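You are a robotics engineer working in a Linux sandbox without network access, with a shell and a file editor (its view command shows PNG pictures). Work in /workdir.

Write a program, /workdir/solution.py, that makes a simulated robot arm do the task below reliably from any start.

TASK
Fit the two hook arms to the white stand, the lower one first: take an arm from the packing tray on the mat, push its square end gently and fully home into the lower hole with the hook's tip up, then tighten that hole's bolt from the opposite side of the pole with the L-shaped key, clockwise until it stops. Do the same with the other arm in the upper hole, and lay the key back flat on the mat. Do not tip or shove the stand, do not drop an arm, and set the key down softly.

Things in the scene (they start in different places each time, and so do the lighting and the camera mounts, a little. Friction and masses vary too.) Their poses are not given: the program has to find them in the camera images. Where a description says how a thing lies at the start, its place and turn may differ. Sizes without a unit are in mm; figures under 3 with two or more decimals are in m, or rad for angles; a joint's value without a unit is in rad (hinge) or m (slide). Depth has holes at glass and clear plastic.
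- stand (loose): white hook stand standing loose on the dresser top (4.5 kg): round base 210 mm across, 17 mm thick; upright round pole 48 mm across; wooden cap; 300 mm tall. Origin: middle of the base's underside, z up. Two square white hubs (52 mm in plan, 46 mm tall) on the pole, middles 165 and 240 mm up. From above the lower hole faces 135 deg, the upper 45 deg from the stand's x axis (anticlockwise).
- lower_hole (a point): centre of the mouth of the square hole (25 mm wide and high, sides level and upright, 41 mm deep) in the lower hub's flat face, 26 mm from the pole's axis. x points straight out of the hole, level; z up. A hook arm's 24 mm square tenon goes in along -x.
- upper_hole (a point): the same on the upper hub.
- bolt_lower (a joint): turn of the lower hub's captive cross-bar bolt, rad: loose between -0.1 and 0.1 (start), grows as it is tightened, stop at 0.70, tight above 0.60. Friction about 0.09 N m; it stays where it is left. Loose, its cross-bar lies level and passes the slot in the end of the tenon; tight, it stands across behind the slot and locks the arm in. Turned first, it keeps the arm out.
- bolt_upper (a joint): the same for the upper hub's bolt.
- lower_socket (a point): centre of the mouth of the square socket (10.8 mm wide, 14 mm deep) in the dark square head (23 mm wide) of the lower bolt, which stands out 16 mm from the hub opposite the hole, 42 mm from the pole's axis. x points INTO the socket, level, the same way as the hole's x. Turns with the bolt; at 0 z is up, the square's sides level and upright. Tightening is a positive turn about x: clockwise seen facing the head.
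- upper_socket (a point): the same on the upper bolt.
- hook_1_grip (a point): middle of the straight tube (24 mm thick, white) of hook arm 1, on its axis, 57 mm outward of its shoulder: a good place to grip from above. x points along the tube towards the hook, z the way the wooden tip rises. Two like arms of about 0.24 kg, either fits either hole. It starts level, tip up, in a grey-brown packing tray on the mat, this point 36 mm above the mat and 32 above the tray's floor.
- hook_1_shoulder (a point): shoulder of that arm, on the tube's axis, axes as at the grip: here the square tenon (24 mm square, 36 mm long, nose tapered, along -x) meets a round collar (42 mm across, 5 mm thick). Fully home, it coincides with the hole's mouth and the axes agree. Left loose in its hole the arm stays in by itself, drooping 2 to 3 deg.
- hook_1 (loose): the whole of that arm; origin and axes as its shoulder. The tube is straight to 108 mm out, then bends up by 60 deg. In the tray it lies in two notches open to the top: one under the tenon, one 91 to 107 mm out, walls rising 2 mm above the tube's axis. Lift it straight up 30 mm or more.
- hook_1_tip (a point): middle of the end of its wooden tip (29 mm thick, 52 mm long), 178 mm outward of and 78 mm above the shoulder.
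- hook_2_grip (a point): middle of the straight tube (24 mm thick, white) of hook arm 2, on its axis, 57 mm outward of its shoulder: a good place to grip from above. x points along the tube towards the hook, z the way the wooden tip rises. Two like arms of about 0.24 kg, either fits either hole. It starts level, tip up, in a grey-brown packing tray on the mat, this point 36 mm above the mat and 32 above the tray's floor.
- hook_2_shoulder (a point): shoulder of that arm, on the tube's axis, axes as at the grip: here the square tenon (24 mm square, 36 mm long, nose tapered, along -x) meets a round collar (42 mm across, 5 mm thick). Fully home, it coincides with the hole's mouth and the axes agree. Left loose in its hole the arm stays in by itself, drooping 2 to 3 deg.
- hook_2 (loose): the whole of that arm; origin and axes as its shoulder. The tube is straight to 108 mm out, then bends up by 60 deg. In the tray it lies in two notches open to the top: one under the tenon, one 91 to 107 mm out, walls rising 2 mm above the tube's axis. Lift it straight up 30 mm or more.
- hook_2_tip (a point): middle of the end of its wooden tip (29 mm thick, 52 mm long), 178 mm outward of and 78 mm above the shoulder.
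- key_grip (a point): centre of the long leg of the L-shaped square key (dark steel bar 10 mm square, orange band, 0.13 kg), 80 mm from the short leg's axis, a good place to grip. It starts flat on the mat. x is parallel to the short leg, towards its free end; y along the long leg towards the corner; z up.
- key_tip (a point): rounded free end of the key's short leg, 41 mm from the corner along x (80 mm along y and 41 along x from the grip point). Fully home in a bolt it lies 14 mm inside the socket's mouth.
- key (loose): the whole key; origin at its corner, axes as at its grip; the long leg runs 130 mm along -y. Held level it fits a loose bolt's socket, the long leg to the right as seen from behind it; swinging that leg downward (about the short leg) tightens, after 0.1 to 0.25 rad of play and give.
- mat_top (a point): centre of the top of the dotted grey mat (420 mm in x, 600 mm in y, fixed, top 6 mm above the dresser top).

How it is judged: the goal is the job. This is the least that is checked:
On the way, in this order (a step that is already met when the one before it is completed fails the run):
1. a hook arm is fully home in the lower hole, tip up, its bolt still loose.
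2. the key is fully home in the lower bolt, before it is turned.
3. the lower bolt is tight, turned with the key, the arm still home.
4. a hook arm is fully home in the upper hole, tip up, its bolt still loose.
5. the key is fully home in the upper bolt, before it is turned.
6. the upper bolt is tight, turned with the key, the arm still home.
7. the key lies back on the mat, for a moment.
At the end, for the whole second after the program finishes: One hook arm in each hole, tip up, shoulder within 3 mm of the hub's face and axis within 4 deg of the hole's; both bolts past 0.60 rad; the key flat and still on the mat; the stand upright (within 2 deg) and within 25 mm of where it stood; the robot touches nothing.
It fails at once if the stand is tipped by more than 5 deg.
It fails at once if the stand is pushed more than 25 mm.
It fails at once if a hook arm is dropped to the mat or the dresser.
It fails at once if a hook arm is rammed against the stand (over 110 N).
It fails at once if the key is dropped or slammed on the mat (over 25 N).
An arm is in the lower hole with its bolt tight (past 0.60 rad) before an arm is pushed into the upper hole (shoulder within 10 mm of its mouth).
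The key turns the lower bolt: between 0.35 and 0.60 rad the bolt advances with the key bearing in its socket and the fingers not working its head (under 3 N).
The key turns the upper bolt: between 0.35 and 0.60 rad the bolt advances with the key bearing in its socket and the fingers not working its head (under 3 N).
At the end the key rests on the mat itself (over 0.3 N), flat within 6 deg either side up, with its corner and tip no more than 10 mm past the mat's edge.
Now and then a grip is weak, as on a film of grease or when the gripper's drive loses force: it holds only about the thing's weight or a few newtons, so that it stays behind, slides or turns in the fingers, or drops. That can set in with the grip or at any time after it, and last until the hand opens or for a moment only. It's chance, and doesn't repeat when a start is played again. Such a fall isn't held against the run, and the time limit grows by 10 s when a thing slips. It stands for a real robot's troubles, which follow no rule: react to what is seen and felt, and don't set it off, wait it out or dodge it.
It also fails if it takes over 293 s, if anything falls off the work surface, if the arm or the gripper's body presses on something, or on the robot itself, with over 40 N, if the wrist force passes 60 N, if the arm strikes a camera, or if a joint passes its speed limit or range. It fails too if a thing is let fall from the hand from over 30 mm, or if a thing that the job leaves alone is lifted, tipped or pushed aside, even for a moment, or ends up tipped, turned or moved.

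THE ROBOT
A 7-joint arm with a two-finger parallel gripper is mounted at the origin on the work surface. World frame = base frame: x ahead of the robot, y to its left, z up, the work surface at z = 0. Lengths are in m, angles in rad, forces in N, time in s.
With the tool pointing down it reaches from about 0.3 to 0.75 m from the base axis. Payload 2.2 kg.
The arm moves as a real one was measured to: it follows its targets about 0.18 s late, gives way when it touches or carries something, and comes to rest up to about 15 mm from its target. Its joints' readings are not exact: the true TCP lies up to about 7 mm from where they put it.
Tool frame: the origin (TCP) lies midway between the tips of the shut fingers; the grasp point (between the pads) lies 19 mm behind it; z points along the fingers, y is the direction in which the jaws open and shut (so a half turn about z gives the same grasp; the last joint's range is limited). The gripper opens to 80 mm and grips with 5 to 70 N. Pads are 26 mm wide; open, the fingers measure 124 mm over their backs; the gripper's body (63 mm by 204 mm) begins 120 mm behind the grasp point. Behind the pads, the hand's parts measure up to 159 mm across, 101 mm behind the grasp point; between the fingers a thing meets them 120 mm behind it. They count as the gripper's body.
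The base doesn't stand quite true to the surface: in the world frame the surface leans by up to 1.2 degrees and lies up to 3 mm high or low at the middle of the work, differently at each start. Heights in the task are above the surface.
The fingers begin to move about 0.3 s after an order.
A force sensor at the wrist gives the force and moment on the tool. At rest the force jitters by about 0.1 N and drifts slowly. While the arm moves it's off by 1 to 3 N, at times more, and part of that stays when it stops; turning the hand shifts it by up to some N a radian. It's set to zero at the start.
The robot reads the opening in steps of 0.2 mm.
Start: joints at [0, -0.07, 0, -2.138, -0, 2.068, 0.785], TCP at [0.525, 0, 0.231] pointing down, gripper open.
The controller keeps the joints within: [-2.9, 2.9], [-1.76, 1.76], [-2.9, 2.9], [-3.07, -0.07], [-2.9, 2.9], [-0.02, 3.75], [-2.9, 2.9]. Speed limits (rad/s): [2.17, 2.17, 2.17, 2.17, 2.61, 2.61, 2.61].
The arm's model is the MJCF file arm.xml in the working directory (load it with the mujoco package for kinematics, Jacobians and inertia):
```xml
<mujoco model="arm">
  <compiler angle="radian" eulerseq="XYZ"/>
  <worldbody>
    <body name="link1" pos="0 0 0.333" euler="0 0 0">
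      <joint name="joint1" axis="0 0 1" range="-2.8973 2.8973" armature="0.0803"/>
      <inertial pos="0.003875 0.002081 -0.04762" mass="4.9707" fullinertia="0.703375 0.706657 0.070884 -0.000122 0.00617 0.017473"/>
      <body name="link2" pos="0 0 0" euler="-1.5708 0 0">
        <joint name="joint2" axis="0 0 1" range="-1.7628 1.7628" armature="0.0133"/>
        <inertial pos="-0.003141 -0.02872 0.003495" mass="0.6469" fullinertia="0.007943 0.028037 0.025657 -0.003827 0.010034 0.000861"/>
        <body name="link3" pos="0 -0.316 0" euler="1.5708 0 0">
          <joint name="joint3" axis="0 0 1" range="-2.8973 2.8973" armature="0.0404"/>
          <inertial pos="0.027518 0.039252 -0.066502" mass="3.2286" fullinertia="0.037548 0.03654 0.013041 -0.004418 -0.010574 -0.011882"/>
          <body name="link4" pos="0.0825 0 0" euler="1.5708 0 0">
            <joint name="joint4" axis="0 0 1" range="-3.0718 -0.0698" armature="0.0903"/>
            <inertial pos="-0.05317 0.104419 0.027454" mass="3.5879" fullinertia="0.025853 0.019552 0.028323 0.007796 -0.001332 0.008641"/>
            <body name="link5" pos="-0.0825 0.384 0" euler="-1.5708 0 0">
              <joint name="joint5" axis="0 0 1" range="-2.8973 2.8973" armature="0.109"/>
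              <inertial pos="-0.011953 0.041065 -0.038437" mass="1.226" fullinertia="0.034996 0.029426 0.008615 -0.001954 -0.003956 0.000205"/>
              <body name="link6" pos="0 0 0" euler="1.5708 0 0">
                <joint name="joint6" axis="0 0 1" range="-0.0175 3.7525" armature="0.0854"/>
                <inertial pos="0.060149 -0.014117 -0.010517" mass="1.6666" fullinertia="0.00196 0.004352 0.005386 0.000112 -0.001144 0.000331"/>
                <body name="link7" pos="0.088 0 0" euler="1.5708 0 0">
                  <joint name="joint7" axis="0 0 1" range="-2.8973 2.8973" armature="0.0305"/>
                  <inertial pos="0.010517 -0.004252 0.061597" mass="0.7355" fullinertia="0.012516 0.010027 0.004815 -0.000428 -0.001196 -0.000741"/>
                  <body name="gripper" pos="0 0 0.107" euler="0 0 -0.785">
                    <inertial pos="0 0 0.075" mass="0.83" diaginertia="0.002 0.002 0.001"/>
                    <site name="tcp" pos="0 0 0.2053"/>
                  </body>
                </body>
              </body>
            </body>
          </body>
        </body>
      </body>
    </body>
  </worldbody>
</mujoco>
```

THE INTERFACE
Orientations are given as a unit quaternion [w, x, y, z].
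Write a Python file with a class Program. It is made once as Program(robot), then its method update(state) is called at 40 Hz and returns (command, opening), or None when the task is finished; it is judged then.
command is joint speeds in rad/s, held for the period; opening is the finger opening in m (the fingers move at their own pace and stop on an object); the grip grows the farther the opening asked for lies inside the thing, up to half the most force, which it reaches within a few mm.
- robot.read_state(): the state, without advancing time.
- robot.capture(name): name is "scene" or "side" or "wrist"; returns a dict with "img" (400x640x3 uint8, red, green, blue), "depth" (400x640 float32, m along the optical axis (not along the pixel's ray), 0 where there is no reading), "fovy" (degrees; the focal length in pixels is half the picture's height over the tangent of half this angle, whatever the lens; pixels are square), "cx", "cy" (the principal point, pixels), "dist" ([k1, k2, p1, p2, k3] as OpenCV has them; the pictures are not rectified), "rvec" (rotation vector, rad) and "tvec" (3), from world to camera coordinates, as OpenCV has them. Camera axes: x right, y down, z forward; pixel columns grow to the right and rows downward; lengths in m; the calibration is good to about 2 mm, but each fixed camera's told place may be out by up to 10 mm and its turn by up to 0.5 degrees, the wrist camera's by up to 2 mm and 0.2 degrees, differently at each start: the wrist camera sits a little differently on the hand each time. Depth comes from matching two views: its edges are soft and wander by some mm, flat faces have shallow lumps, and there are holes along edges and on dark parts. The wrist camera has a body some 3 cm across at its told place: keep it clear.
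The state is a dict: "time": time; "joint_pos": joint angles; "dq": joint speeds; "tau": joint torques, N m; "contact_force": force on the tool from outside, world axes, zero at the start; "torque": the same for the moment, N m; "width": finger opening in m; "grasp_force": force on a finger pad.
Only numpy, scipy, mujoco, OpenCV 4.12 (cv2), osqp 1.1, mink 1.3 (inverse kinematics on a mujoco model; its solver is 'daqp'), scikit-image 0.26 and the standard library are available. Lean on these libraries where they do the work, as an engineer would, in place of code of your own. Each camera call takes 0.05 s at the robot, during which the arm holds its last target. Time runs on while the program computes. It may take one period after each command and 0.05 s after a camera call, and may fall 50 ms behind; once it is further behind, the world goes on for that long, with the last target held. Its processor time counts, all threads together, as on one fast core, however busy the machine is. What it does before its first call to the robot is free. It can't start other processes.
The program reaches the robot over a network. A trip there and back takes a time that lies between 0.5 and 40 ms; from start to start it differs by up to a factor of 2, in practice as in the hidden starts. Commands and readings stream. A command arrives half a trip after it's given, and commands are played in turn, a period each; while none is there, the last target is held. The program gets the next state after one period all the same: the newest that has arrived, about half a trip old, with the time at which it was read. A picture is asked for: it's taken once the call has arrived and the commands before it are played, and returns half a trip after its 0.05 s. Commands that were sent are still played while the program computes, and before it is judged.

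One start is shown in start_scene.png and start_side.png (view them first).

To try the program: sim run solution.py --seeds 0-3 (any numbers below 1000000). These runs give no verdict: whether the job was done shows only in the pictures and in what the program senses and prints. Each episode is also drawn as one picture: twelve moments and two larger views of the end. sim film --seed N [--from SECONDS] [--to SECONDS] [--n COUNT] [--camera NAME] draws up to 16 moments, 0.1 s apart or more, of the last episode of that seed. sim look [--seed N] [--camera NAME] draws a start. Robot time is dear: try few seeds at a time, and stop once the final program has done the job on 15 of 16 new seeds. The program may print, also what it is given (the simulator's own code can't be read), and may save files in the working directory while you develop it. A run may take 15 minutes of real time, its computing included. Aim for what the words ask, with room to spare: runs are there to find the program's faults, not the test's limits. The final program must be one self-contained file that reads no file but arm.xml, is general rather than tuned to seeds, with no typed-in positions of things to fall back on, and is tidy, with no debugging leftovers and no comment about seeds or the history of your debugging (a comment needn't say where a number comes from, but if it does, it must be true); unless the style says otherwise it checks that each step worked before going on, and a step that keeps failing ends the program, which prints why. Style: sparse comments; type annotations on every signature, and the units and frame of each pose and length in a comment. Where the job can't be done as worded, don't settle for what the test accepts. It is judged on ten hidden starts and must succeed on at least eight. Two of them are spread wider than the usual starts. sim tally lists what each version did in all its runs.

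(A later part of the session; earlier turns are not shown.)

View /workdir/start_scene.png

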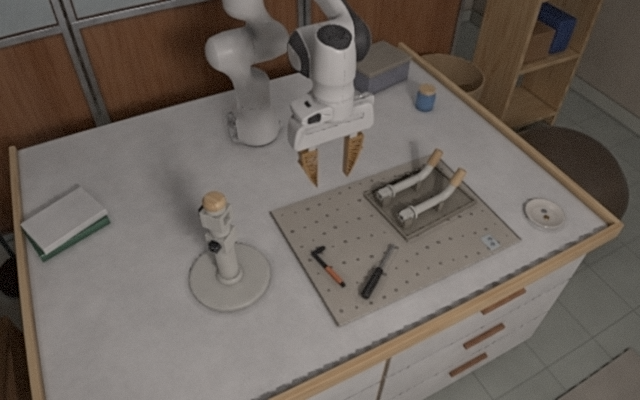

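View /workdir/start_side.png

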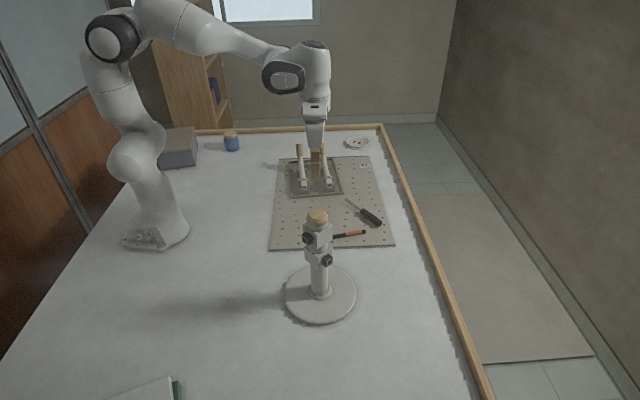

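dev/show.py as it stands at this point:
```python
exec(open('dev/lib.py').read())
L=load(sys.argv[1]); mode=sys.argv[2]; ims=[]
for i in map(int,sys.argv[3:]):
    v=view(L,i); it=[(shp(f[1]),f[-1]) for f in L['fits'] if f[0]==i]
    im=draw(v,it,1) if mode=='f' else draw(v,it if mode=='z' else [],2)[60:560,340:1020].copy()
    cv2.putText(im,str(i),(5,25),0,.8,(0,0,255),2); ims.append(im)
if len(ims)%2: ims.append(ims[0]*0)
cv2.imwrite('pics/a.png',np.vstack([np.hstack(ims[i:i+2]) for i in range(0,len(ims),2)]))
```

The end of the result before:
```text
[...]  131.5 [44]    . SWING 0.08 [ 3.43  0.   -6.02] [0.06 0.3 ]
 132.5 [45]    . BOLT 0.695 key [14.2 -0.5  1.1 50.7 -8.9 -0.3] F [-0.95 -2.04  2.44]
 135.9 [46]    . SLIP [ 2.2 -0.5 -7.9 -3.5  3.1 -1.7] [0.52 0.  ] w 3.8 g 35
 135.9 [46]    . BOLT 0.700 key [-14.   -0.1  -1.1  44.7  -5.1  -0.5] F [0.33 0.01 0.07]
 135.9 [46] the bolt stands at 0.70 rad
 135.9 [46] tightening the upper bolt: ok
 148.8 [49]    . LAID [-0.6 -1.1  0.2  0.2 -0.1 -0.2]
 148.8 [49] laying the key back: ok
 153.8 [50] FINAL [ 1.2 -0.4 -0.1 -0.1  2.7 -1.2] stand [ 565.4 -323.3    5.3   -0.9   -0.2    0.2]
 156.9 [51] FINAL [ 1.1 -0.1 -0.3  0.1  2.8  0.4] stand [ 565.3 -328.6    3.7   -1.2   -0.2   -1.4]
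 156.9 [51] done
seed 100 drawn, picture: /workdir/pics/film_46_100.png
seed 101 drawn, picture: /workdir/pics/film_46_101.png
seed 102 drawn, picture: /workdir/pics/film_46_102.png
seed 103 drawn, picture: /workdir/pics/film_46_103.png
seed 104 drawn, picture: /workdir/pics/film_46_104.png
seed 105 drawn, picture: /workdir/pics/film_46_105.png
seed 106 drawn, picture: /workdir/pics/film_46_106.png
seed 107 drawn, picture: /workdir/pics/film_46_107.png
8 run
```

```bash
cd /workdir && sim tally | tail -5; python - <<'E'
exec(open('dev/lib.py').read())
for sd in(100,101,102,104):
    L=load(sd); T=np.array([x[0]['time'] for x in L['st']]); F=np.array([x[0]['contact_force'] for x in L['st']]); n=norm(F)
    last=-9
    for i in np.flatnonzero(n>8):
        if T[i]-last>1: j=i+n[i:i+40].argmax(); print(sd,round(T[j],1),F[j],(n[i:i+40]>8).sum())
        last=T[i]
E
grep -E 'route|GRASP|press' data/s103.txt | tail -14;  grep -E 'route|GRASP|press' data/s104.txt; sed -n '/ 66.4/,/102.9/p' data/s100.txt; python dev/show.py 100 f 25 26 51 52
```

View /workdir/pics/a.png

```text
version 10, dev/run.py: 4 runs, on seeds 0,2,8-9; peak wrist force 7 N, highest fall 165 mm, largest shift of a thing to be left alone 169 mm
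version 11, dev/run.py: 3 runs, on seeds 2,8-9; peak wrist force 12 N, highest fall 178 mm, largest shift of a thing to be left alone 233 mm
version 12, dev/run.py: 2 runs, on seeds 4-5; peak wrist force 7 N, highest fall 0 mm, largest shift of a thing to be left alone 0 mm
version 13, dev/run.py: 8 runs, on seeds 100-107; peak wrist force 17 N, highest fall 0 mm, largest shift of a thing to be left alone 1 mm
The program as it stands hasn't run.
100 49.3 [-1.27 -2.74 -8.21] 5
100 157.7 [ 3.85  0.74 11.17] 5
101 83.1 [  3.84  -4.15 -12.55] 26
102 65.8 [ -3.55 -10.67  -9.06] 31
104 67.2 [ 1.18 -2.58 -7.59] 1
104 111.5 [ -0.32 -17.4   -1.93] 40
  79.0 [25]    . GRASP hook z [-0.3   0.   -0.96] cost 0.07
  79.0 [25]    . route top 0.15 room 39 q [ 0.97  0.55 -0.58 -1.85 -0.01  2.23  2.77]
  90.1 [29]    . route top 0.22 room 44 q [ 0.22  0.69 -0.68 -1.24  0.14  1.67  2.77]
  99.7 [33]    . press True 45.2 F -5.7 of 5.7
 102.0 [35]    . GRASP key z [ 0.   -0.48 -0.88] r -0.075 cost 0.00
 102.0 [35]    . route top 0.39 room 15 q [-0.01  0.25  0.   -2.37  1.49  3.04  2.28]
 119.4 [36]    . press True 9.4 F -2.8 of 3.5
 122.8 [37]    . route top 0.40 room 37 q [-0.73  0.07 -0.   -2.17 -0.1   2.74 -2.18]
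 139.0 [39]    . press False 26.6 F -2.5 of 2.9
 147.2 [42]    . press False 30.9 F -0.2 of 0.4
 147.5 [44]    . route top 0.46 room 35 q [ 0.    0.25  0.   -2.37  1.45  3.07  2.31]
 164.4 [45]    . press True 9.1 F -2.0 of 2.1
 168.2 [46]    . route top 0.32 room 13 q [-0.46 -0.28 -0.   -2.59 -0.2   2.6   1.29]
 178.7 [47]    . route top 0.31 room 9 q [-0.07  0.41 -0.34 -1.41  0.04  1.78  2.77]
   0.0 [1]    . route top 0.37 room 224 q [ 0.2  -0.13  0.   -1.86 -0.    1.73  0.78]
   1.9 [4]    . route top 0.37 room 84 q [-0.61  0.18  0.   -1.48 -0.    1.66  0.18]
   5.3 [5]    . GRASP hook z [-0.3   0.   -0.96] cost 0.00
   5.3 [5]    . route top 0.37 room 39 q [-0.14  0.59  0.81 -1.85 -0.69  1.95 -2.77]
  15.4 [9]    . route top 0.15 room 43 q [-0.27  0.04 -0.   -2.32 -0.4   2.54  1.97]
  26.4 [13]    . press True 44.2 F -5.9 of 6.2
  28.7 [15]    . GRASP key z [ 0.    0.3  -0.96] r -0.075 cost 1.45
  28.7 [15]    . route top 0.31 room 14 q [-0.05  0.55 -0.   -1.72 -0.02  1.98 -2.45]
  41.5 [16]    . press True 5.3 F -2.6 of 2.8
  45.0 [17]    . route top 0.39 room 40 q [-1.16  0.59  0.3  -1.67  1.33  2.03  1.76]
  57.4 [19]    . press True 23.0 F -4.5 of 4.5
  64.6 [21]    . press False 29.9 F 0.1 of 0.5
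  64.9 [23]    . route top 0.24 room 25 q [ 0.04  0.57 -0.   -1.68  0.    1.93 -2.37]
  75.2 [24]    . press True 9.0 F -2.4 of 2.4
  78.9 [25]    . GRASP hook z [ 0.2   0.   -0.98] cost 0.34
  78.9 [25]    . route top 0.15 room 52 q [ 0.3   0.42  0.   -1.94  0.27  2.45  2.62]
  89.8 [29]    . route top 0.22 room 45 q [-0.97  1.2   1.45 -0.99 -1.13  1.64 -2.77]
 104.8 [34]    . press True 81.8 F -6.4 of 6.7
 108.8 [36]    . GRASP key z [ 0. -0. -1.] r -0.075 cost 0.54
 108.8 [36]    . route top 0.29 room -13 q [ 0.04  0.33  0.   -2.14  0.03  2.47 -2.4 ]
 117.7 [37]    . press True 3.8 F -1.9 of 2.1
 121.2 [38]    . route top 0.31 room 45 q [-0.69  0.43  0.   -1.46  0.01  1.89 -1.91]
 130.9 [40]    . press True 21.9 F -4.2 of 4.2
 139.9 [43]    . press False 31.4 F -0.0 of 0.1
 140.2 [45]    . route top 0.32 room 26 q [-0.07  0.23 -0.   -2.47 -0.87  3.13 -1.61]
 156.8 [46]    . press True 4.3 F -2.3 of 2.5
 160.5 [47]    . route top 0.31 room 13 q [-0.27  0.01 -0.   -2.23 -0.34  2.4   1.89]
  66.4 [23]    . SLIP [ 2.6 -0.7 -8.8 -4.9  1.5 -1.5] [0.96 0.  ] w 7.3 g 35
  66.4 [23]    . BOLT 0.715 key [-14.9   8.8  -4.6  42.9  -3.9  -0.8] F [ 0.4   0.09 -0.52]
  66.4 [23] the bolt stands at 0.72 rad
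  66.4 [23] tightening the lower bolt: ok
  66.4 [24]    . held [-0.  -0.   0.1  0.1  0.2 -0. ] [0.96 0.01] w 7.3 g 35
  66.4 [24]    . route top 0.22 room 14 q [ 0.68  0.42 -0.65 -2.48 -0.14  3.4  -1.99]
  72.6 [25]    . held [-0.2  0.1 -0.3 -0.2 -0.3  0.3] [0.97 0.  ] w 7.3 g 35
  75.9 [25]    . press True 5.4 F -2.0 of 2.2
  76.8 [25]    . fingers 0.009 w 9.0 g 4.3
  78.6 [25]    . fingers 0.035 w 34.9 g 1.5
  79.6 [26] laying the key back: the key is not where it was expected
  79.6 [26]    . route top 0.37 room 28 q [ 0.2  -0.13  0.   -1.86 -0.    1.73  0.78]
  83.8 [27]    . find [array([522.2,   6.1,  11.3,  -0.4,   0.1,  84.7])]
  83.8 [27]    . GRASP key z [ 0. -0. -1.] r -0.060 cost 60.40
  83.8 [27]    . route top 0.37 room 42 q [ 0.    0.34  0.   -2.11 -0.01  2.45 -2.25]
  90.7 [28]    . press True 3.4 F -2.1 of 2.3
  92.2 [28]    . fingers 0.009 w 9.2 g 4.7
  92.8 [28]    . fingers 0.0 w 7.5 g 35.0
  94.1 [29]    . held [ 3.   1.2  0.1  0.1  0.9 -0.5] [0.47 0.  ] w 7.5 g 35
  94.1 [29]    . route top 0.15 room 41 q [ 0.01  0.34 -0.   -2.11  0.02  2.46 -2.28]
  95.8 [30]    . held [-0.1 -0.1 -0.1 -0.1 -0.2  0.2] [0.48 0.  ] w 7.5 g 35
  99.1 [30]    . press True 7.5 F -2.3 of 2.3
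 100.0 [30]    . fingers 0.009 w 9.2 g 4.7
 101.9 [30]    . fingers 0.035 w 34.9 g 0.0
 102.9 [31]    . LAID [ 0.9 -2.2 -0.6 -0.4 -1.4 -0.3]
```

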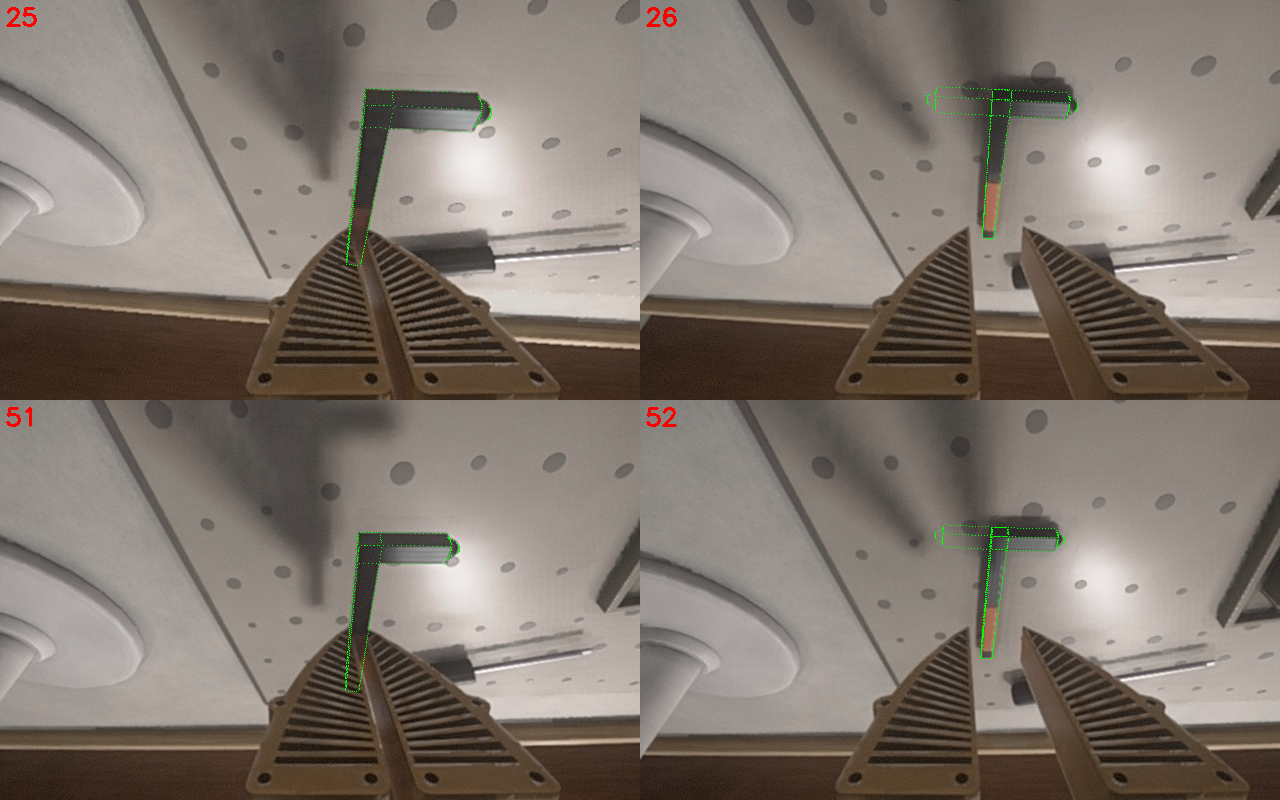

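```bash
cd /workdir && grep -E '^ *81.1.*route' data/s101.txt; grep -E '^ *64.2.*route' data/s102.txt; sim film --seed 101 --from 82.2 --to 84 --n 6 --camera wrist; sim film --seed 102 --from 65 --to 66.8 --n 6 --camera side;  sim film --seed 104 --from 110 --to 113 --n 6 --camera scene; grep -h route data/s10[0-7].txt | awk '{for(i=1;i<=NF;i++) if($i=="room") printf "%s ",$(i+1)}'
```

```text
  81.1 [28]    . route top 0.15 room 30 q [-0.07  0.24 -0.   -2.4  -1.08  3.   -1.19]
  64.2 [23]    . route top 0.15 room 19 q [-0.14  0.25 -0.   -2.41 -0.84  3.04 -1.7 ]
picture: /workdir/pics/part_2_101.png
picture: /workdir/pics/part_3_102.png
picture: /workdir/pics/part_4_104.png
211 90 39 45 14 31 14 28 42 41 43 44 6 55 37 37 42 46 13 10 181 85 69 79 36 43 11 27 30 39 44 14 57 37 13 9 233 88 39 48 14 8 19 33 47 22 57 37 13 9 221 72 39 44 14 25 38 39 44 15 37 35 13 9 224 84 39 43 14 40 25 52 45 -13 45 26 13 195 81 39 46 13 21 13 30 47 14 39 41 13 9 183 87 39 45 14 21 33 39 47 15 49 41 13 7 222 85 39 47 14 19 16 39 47 14 58 37 13 8
```

View /workdir/pics/part_2_101.png

View /workdir/pics/part_3_102.png

View /workdir/pics/part_4_104.png

```bash
cd /workdir && cat > dev/t20.py <<'E'
exec(open('dev/lib.py').read())
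for sd,t0,t1,fr,fit in((101,81.1,85,28,1),(102,64.2,68,23,1),(104,108.8,114,36,2)):
    L=load(sd); a,s,p,key,pl=mkscene(L); s.fitted=fit; s.hooks=s.hooks[fit:]
    s.stand=[f[3] for f in L['fits'] if f[0]<=fr and not isinstance(f[1],str)][-1]
    f=[f for f in L['fits'] if f[0]==fr and f[1]=='KEY']; held=inv(s.tool_in(view(L,fr)))@f[-1][3] if f else None
    obs=s.obstacles()
    for x in L['st'][::8]:
        if t0<x[0]['time']<t1:
            q=np.array(x[0]['joint_pos']); k=''
            if f:
                pts=apply(a.fk(q)@held,KEY.skin); k=np.round([cKDTree(obs).query(pts[::12])[0].min()*1e3,s.stand_shape.distance(apply(inv(s.stand),pts)).min()*1e3])
            print(sd,round(x[0]['time'],1),q,a.fk(q)[:3,3]*1e3,parts(a,q,obs),k,np.array(x[0]['contact_force']))
E
python dev/t20.py
```

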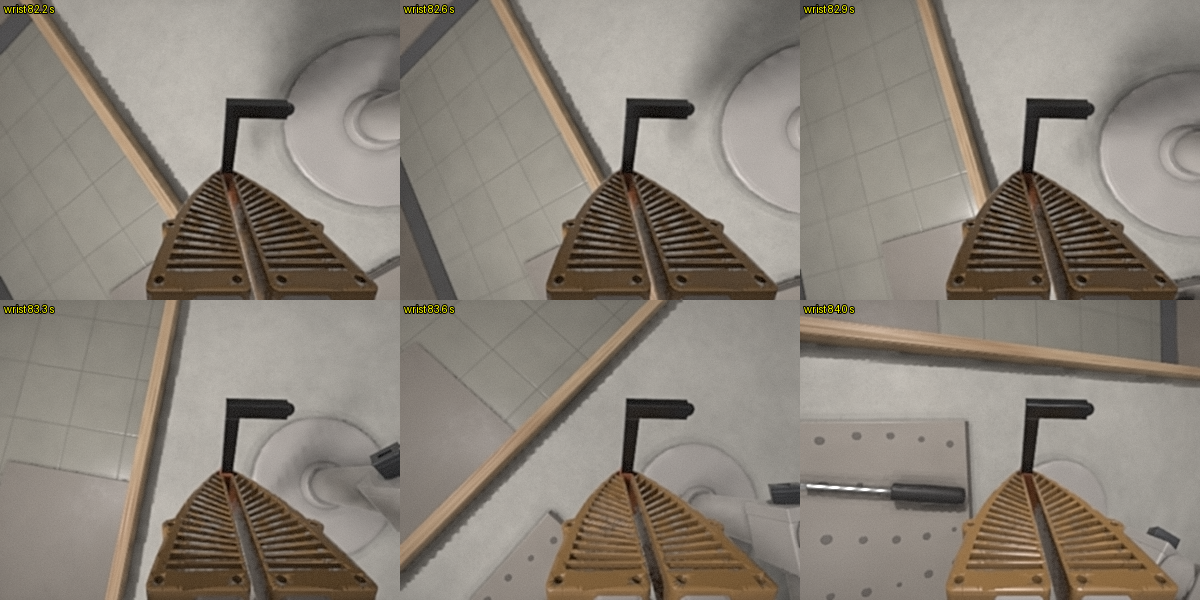

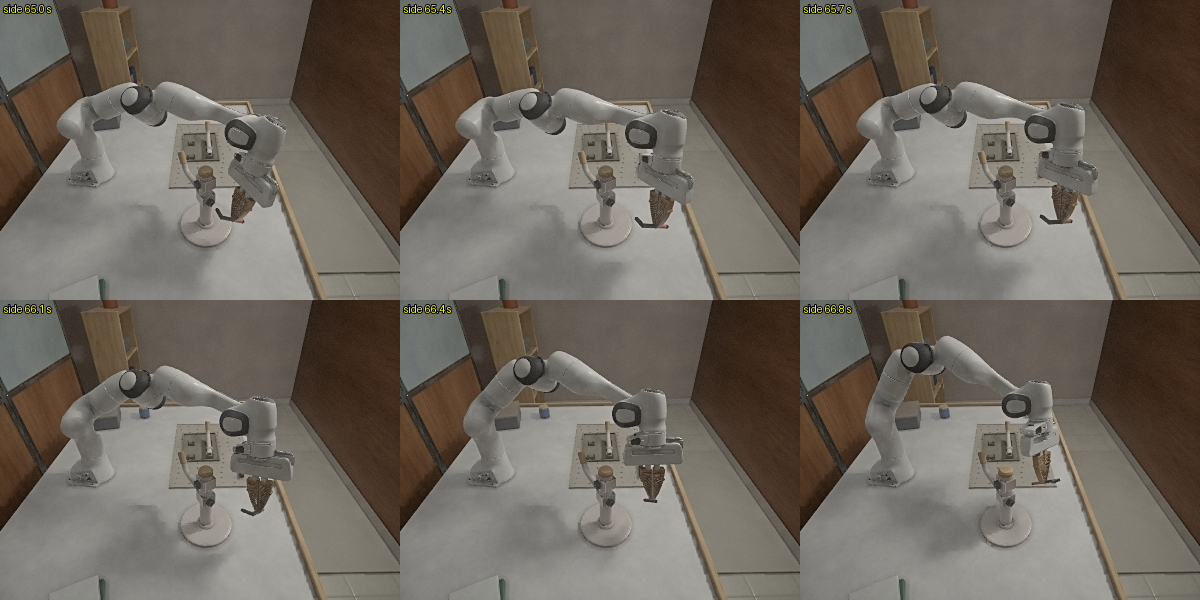

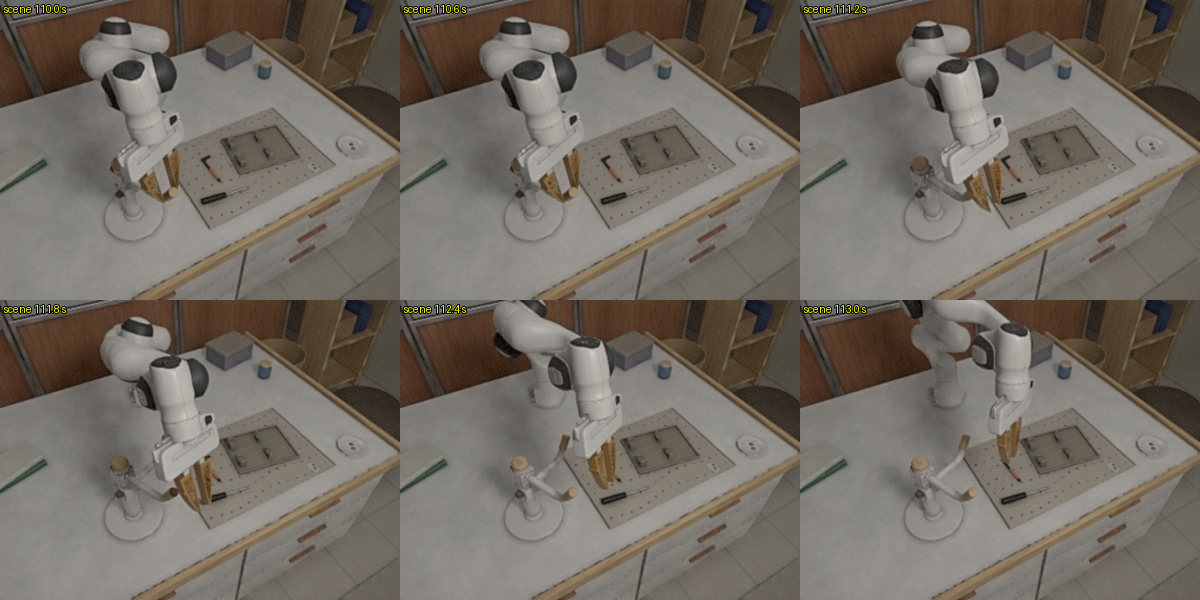

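```text
101 81.5 [-0.14  1.18 -0.37 -0.54  0.    1.59  2.75] [ 712.38 -296.3   110.75] [71, 84, 88, 72, 65, 75, 38, 45, 33, 49] [19. 15.] [ 0.73 -1.19 -1.19]
101 81.7 [-0.14  1.18 -0.37 -0.54  0.    1.59  2.75] [ 713.21 -296.75  111.31] [71, 84, 88, 72, 65, 76, 38, 45, 34, 49] [19. 16.] [ 0.62 -1.04 -1.78]
101 81.9 [-0.14  1.18 -0.37 -0.55  0.    1.64  2.75] [ 726.75 -301.04  114.72] [73, 85, 87, 77, 69, 82, 39, 50, 45, 58] [29. 28.] [-0.26 -0.33 -2.34]
101 82.1 [-0.14  1.17 -0.37 -0.57 -0.    1.79  2.75] [ 765.99 -312.9   123.21] [73, 82, 77, 88, 80, 101, 46, 69, 76, 90] [63. 62.] [ 1.06  0.72 -1.68]
101 82.3 [-0.16  1.16 -0.34 -0.59 -0.04  1.93  2.75] [ 803.32 -324.79  136.  ] [74, 77, 68, 99, 92, 119, 60, 85, 105, 122] [98. 96.] [ 1.78 -1.23  0.1 ]
101 82.5 [-0.17  1.11 -0.28 -0.66 -0.11  2.01  2.72] [ 814.51 -326.96  147.3 ] [89, 81, 70, 104, 101, 129, 59, 88, 110, 131] [112. 109.] [ 1.38 -1.93 -3.85]
101 82.7 [-0.15  1.03 -0.26 -0.8  -0.15  2.06  2.64] [ 809.55 -315.13  147.57] [113, 85, 74, 103, 104, 132, 53, 81, 103, 126] [110. 105.] [ 1.85 -3.05 -5.23]
101 82.9 [-0.11  0.94 -0.25 -0.96 -0.19  2.11  2.51] [ 798.75 -295.65  143.56] [140, 87, 78, 101, 106, 132, 44, 73, 94, 115] [104.  92.] [ 2.31 -4.6  -9.85]
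101 83.1 [-0.07  0.83 -0.25 -1.14 -0.22  2.14  2.34] [ 777.42 -274.03  148.58] [176, 94, 95, 100, 113, 132, 34, 58, 77, 97] [96. 83.] [  4.39  -4.29 -12.18]
101 83.3 [-0.03  0.71 -0.23 -1.33 -0.28  2.22  2.1 ] [ 763.28 -244.09  157.5 ] [215, 99, 113, 107, 121, 138, 29, 56, 69, 88] [102.  75.] [ 4.43 -3.25 -6.28]
101 83.5 [ 0.01  0.6  -0.22 -1.52 -0.34  2.35  1.8 ] [ 754.81 -211.2   157.98] [249, 103, 124, 116, 132, 150, 36, 64, 73, 88] [112.  77.] [-0.28 -2.82 -5.54]
101 83.7 [ 0.05  0.5  -0.21 -1.69 -0.4   2.44  1.49] [ 739.2  -174.34  155.25] [278, 117, 139, 129, 153, 171, 48, 74, 83, 94] [106.  95.] [-0.37  0.85 -1.06]
101 83.9 [ 0.08  0.42 -0.2  -1.82 -0.45  2.5   1.16] [ 718.69 -140.84  154.7 ] [304, 138, 143, 143, 179, 198, 61, 88, 95, 106] [111. 100.] [-0.39  1.39 -2.25]
101 84.1 [ 0.1   0.34 -0.18 -1.94 -0.51  2.54  0.84] [ 698.09 -107.15  153.96] [326, 146, 145, 159, 213, 231, 90, 112, 119, 124] [116. 106.] [-1.45 -0.83 -0.65]
101 84.3 [ 0.13  0.27 -0.15 -2.04 -0.55  2.58  0.52] [678.93 -71.74 152.64] [344, 147, 150, 173, 253, 264, 135, 150, 151, 153] [130. 113.] [-0.99  1.56 -0.95]
101 84.5 [ 0.14  0.22 -0.13 -2.12 -0.59  2.61  0.2 ] [660.8  -37.71 151.69] [359, 151, 157, 170, 251, 231, 151, 160, 172, 177] [151. 119.] [-1.2  -1.41 -2.57]
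101 84.7 [ 0.16  0.16 -0.1  -2.2  -0.61  2.64 -0.12] [643.25  -5.76 151.23] [373, 157, 165, 174, 248, 209, 134, 150, 164, 178] [165. 125.] [-0.83 -1.4  -1.09]
101 84.9 [ 0.18  0.12 -0.07 -2.26 -0.63  2.66 -0.45] [625.98  25.05 150.96] [385, 165, 173, 185, 246, 205, 125, 147, 164, 164] [127. 137.] [-0.44 -1.13 -1.9 ]
102 64.7 [-0.06  1.17 -0.89 -0.81  0.48  1.59  2.8 ] [ 622.87 -383.43  101.59] [81, 89, 93, 75, 67, 74, 42, 47, 35, 48] [19. 16.] [-0.07  0.09 -1.41]
102 64.8 [-0.06  1.17 -0.89 -0.81  0.48  1.59  2.8 ] [ 624.36 -383.48  102.98] [81, 90, 95, 76, 69, 74, 43, 48, 36, 49] [19. 17.] [-0.89  0.22 -1.64]
102 65.0 [-0.06  1.18 -0.91 -0.79  0.5   1.62  2.8 ] [ 641.1  -391.14  108.87] [81, 93, 96, 84, 76, 82, 48, 56, 51, 64] [31. 30.] [-0.88  1.02  0.11]
102 65.2 [-0.09  1.22 -0.96 -0.71  0.58  1.71  2.78] [ 680.27 -415.93  119.52] [79, 91, 90, 101, 92, 107, 60, 79, 87, 101] [71. 68.] [-1.12 -1.28 -3.27]
102 65.5 [-0.13  1.25 -0.98 -0.64  0.62  1.79  2.75] [ 710.31 -436.48  136.37] [83, 93, 90, 116, 109, 130, 70, 95, 114, 132] [107. 101.] [-1.48  0.06 -3.24]
102 65.7 [-0.09  1.2  -0.97 -0.71  0.61  1.84  2.67] [ 719.79 -435.71  150.95] [87, 103, 97, 122, 120, 141, 70, 97, 116, 140] [119. 109.] [-2.4  -3.5  -3.27]
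102 65.8 [-0.01  1.13 -0.94 -0.86  0.56  1.92  2.53] [ 721.78 -418.37  152.83] [98, 107, 98, 121, 123, 143, 64, 90, 109, 135] [118. 105.] [ -2.13 -10.92  -7.81]
102 66.0 [ 0.07  1.04 -0.91 -1.03  0.5   2.    2.35] [ 718.78 -397.9   154.18] [123, 108, 101, 117, 126, 145, 55, 80, 99, 124] [117.  99.] [ -2.6  -10.26  -5.94]
102 66.2 [ 0.16  0.93 -0.87 -1.21  0.41  2.09  2.11] [ 711.95 -367.15  157.6 ] [162, 110, 113, 116, 130, 147, 42, 70, 88, 111] [117.  88.] [-2.31 -8.08 -8.24]
102 66.5 [ 0.25  0.81 -0.82 -1.4   0.3   2.17  1.82] [ 701.7  -325.76  159.06] [208, 114, 131, 121, 135, 150, 38, 67, 81, 100] [115.  74.] [ 1.1  -7.47 -5.77]
102 66.7 [ 0.31  0.68 -0.75 -1.55  0.18  2.24  1.5 ] [ 691.96 -278.8   157.45] [252, 129, 152, 133, 151, 165, 49, 74, 85, 98] [124.  97.] [ 0.15  0.35 -2.29]
102 66.8 [ 0.33  0.57 -0.68 -1.67  0.06  2.3   1.18] [ 682.86 -236.94  156.12] [285, 148, 167, 147, 175, 191, 63, 86, 94, 108] [126. 110.] [-0.66 -0.3  -2.76]
102 67.0 [ 0.33  0.47 -0.6  -1.78 -0.04  2.34  0.85] [ 674.06 -199.13  155.49] [308, 165, 165, 159, 205, 222, 82, 106, 114, 124] [125. 113.] [-1.16 -1.57 -1.05]
102 67.2 [ 0.32  0.39 -0.51 -1.87 -0.13  2.38  0.53] [ 665.43 -161.33  155.15] [326, 168, 166, 177, 241, 258, 120, 138, 142, 149] [132. 115.] [-0.63 -1.01 -1.42]
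102 67.5 [ 0.3   0.32 -0.43 -1.95 -0.21  2.42  0.21] [ 656.84 -125.19  154.78] [339, 165, 168, 174, 253, 255, 154, 160, 169, 173] [141. 123.] [-1.54 -0.37 -1.88]
102 67.7 [ 0.28  0.26 -0.35 -2.02 -0.27  2.46 -0.11] [648.5  -90.99 154.7 ] [350, 164, 170, 171, 245, 241, 131, 143, 156, 167] [158. 128.] [1.08 1.63 0.17]
102 67.8 [ 0.25  0.21 -0.27 -2.1  -0.32  2.51 -0.43] [640.18 -58.15 154.33] [359, 165, 172, 175, 238, 227, 115, 135, 150, 168] [153. 132.] [-0.92  1.05 -2.11]
104 110.6 [-0.88  1.24  1.61 -0.83 -1.27  1.51 -2.8 ] [ 762.92 -243.69  263.37] [157, 185, 198, 160, 166, 119, 94, 74, 6, -11]  [-0.91  0.03 -0.15]
104 110.8 [-0.88  1.24  1.61 -0.83 -1.28  1.51 -2.8 ] [ 764.71 -244.46  264.7 ] [157, 185, 199, 161, 166, 120, 95, 75, 6, -12]  [-1.3  -0.45 -0.49]
104 111.0 [-0.84  1.25  1.63 -0.8  -1.33  1.56 -2.79] [ 787.94 -238.21  271.83] [153, 183, 197, 163, 171, 126, 97, 77, 8, -11]  [-1.39 -4.3  -0.88]
104 111.2 [-0.74  1.28  1.66 -0.71 -1.42  1.64 -2.76] [ 832.01 -216.8   280.23] [146, 174, 189, 155, 159, 115, 91, 75, 28, 21]  [ -0.49 -10.13  -1.64]
104 111.4 [-0.69  1.29  1.63 -0.66 -1.43  1.71 -2.77] [ 856.59 -206.79  281.31] [138, 168, 183, 147, 148, 103, 89, 79, 46, 45]  [  1.78 -14.87  -2.99]
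104 111.6 [-0.68  1.24  1.51 -0.65 -1.31  1.76 -2.78] [ 860.81 -207.66  286.44] [136, 175, 186, 150, 150, 105, 93, 83, 51, 50]  [  0.03 -16.95  -1.75]
104 111.8 [-0.68  1.18  1.38 -0.69 -1.18  1.81 -2.75] [ 862.63 -196.61  290.43] [135, 186, 193, 155, 153, 108, 100, 90, 58, 57]  [  1.01 -15.54  -1.24]
104 112.0 [-0.69  1.11  1.28 -0.77 -1.09  1.85 -2.74] [ 861.37 -182.65  296.37] [143, 197, 204, 163, 160, 115, 110, 100, 68, 65]  [  0.45 -14.8   -0.62]
104 112.2 [-0.75  1.02  1.21 -0.92 -1.    1.89 -2.77] [ 847.89 -168.1   299.67] [166, 204, 214, 173, 171, 126, 118, 107, 70, 65]  [ -0.72 -11.88   0.29]
104 112.4 [-0.82  0.89  1.14 -1.11 -0.87  1.94 -2.8 ] [ 819.66 -150.27  300.14] [207, 218, 229, 185, 186, 140, 127, 114, 68, 56]  [ -1.96 -11.2    0.55]
104 112.6 [-0.85  0.72  1.05 -1.29 -0.73  1.98 -2.81] [ 781.96 -124.28  294.52] [254, 237, 251, 200, 206, 160, 134, 120, 71, 65]  [-3.18 -6.59  1.79]
104 112.8 [-0.79  0.57  0.93 -1.42 -0.6   2.   -2.79] [748.07 -98.5  287.44] [292, 259, 274, 219, 228, 184, 142, 133, 92, 93]  [-3.6  -1.23  1.58]
104 113.0 [-0.7   0.45  0.78 -1.51 -0.48  2.   -2.79] [720.92 -83.88 281.64] [321, 276, 283, 234, 244, 202, 151, 146, 111, 116]  [-1.08  0.03 -0.39]
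104 113.2 [-0.58  0.37  0.63 -1.56 -0.38  2.   -2.78] [700.37 -69.86 276.77] [341, 288, 288, 245, 251, 208, 160, 159, 130, 136]  [ 0.55 -0.39 -0.34]
104 113.4 [-0.43  0.3   0.47 -1.62 -0.3   1.99 -2.73] [676.78 -49.11 273.45] [361, 289, 295, 262, 256, 209, 175, 180, 158, 162]  [-1.85 -0.68  0.  ]
104 113.6 [-0.27  0.22  0.31 -1.69 -0.2   1.97 -2.63] [646.57 -23.94 272.  ] [384, 293, 306, 268, 260, 212, 194, 204, 165, 146]  [-0.29 -0.76 -0.76]
104 113.8 [-0.11  0.14  0.15 -1.79 -0.09  1.96 -2.51] [611.     3.78 269.38] [412, 292, 311, 263, 265, 218, 196, 187, 147, 131]  [-0.14 -0.17  0.99]
104 114.0 [ 0.    0.08  0.04 -1.92  0.    2.01 -2.41] [582.63  23.8  248.56] [431, 271, 292, 244, 253, 209, 163, 161, 126, 124]  [-2.54  1.12  2.93]
```

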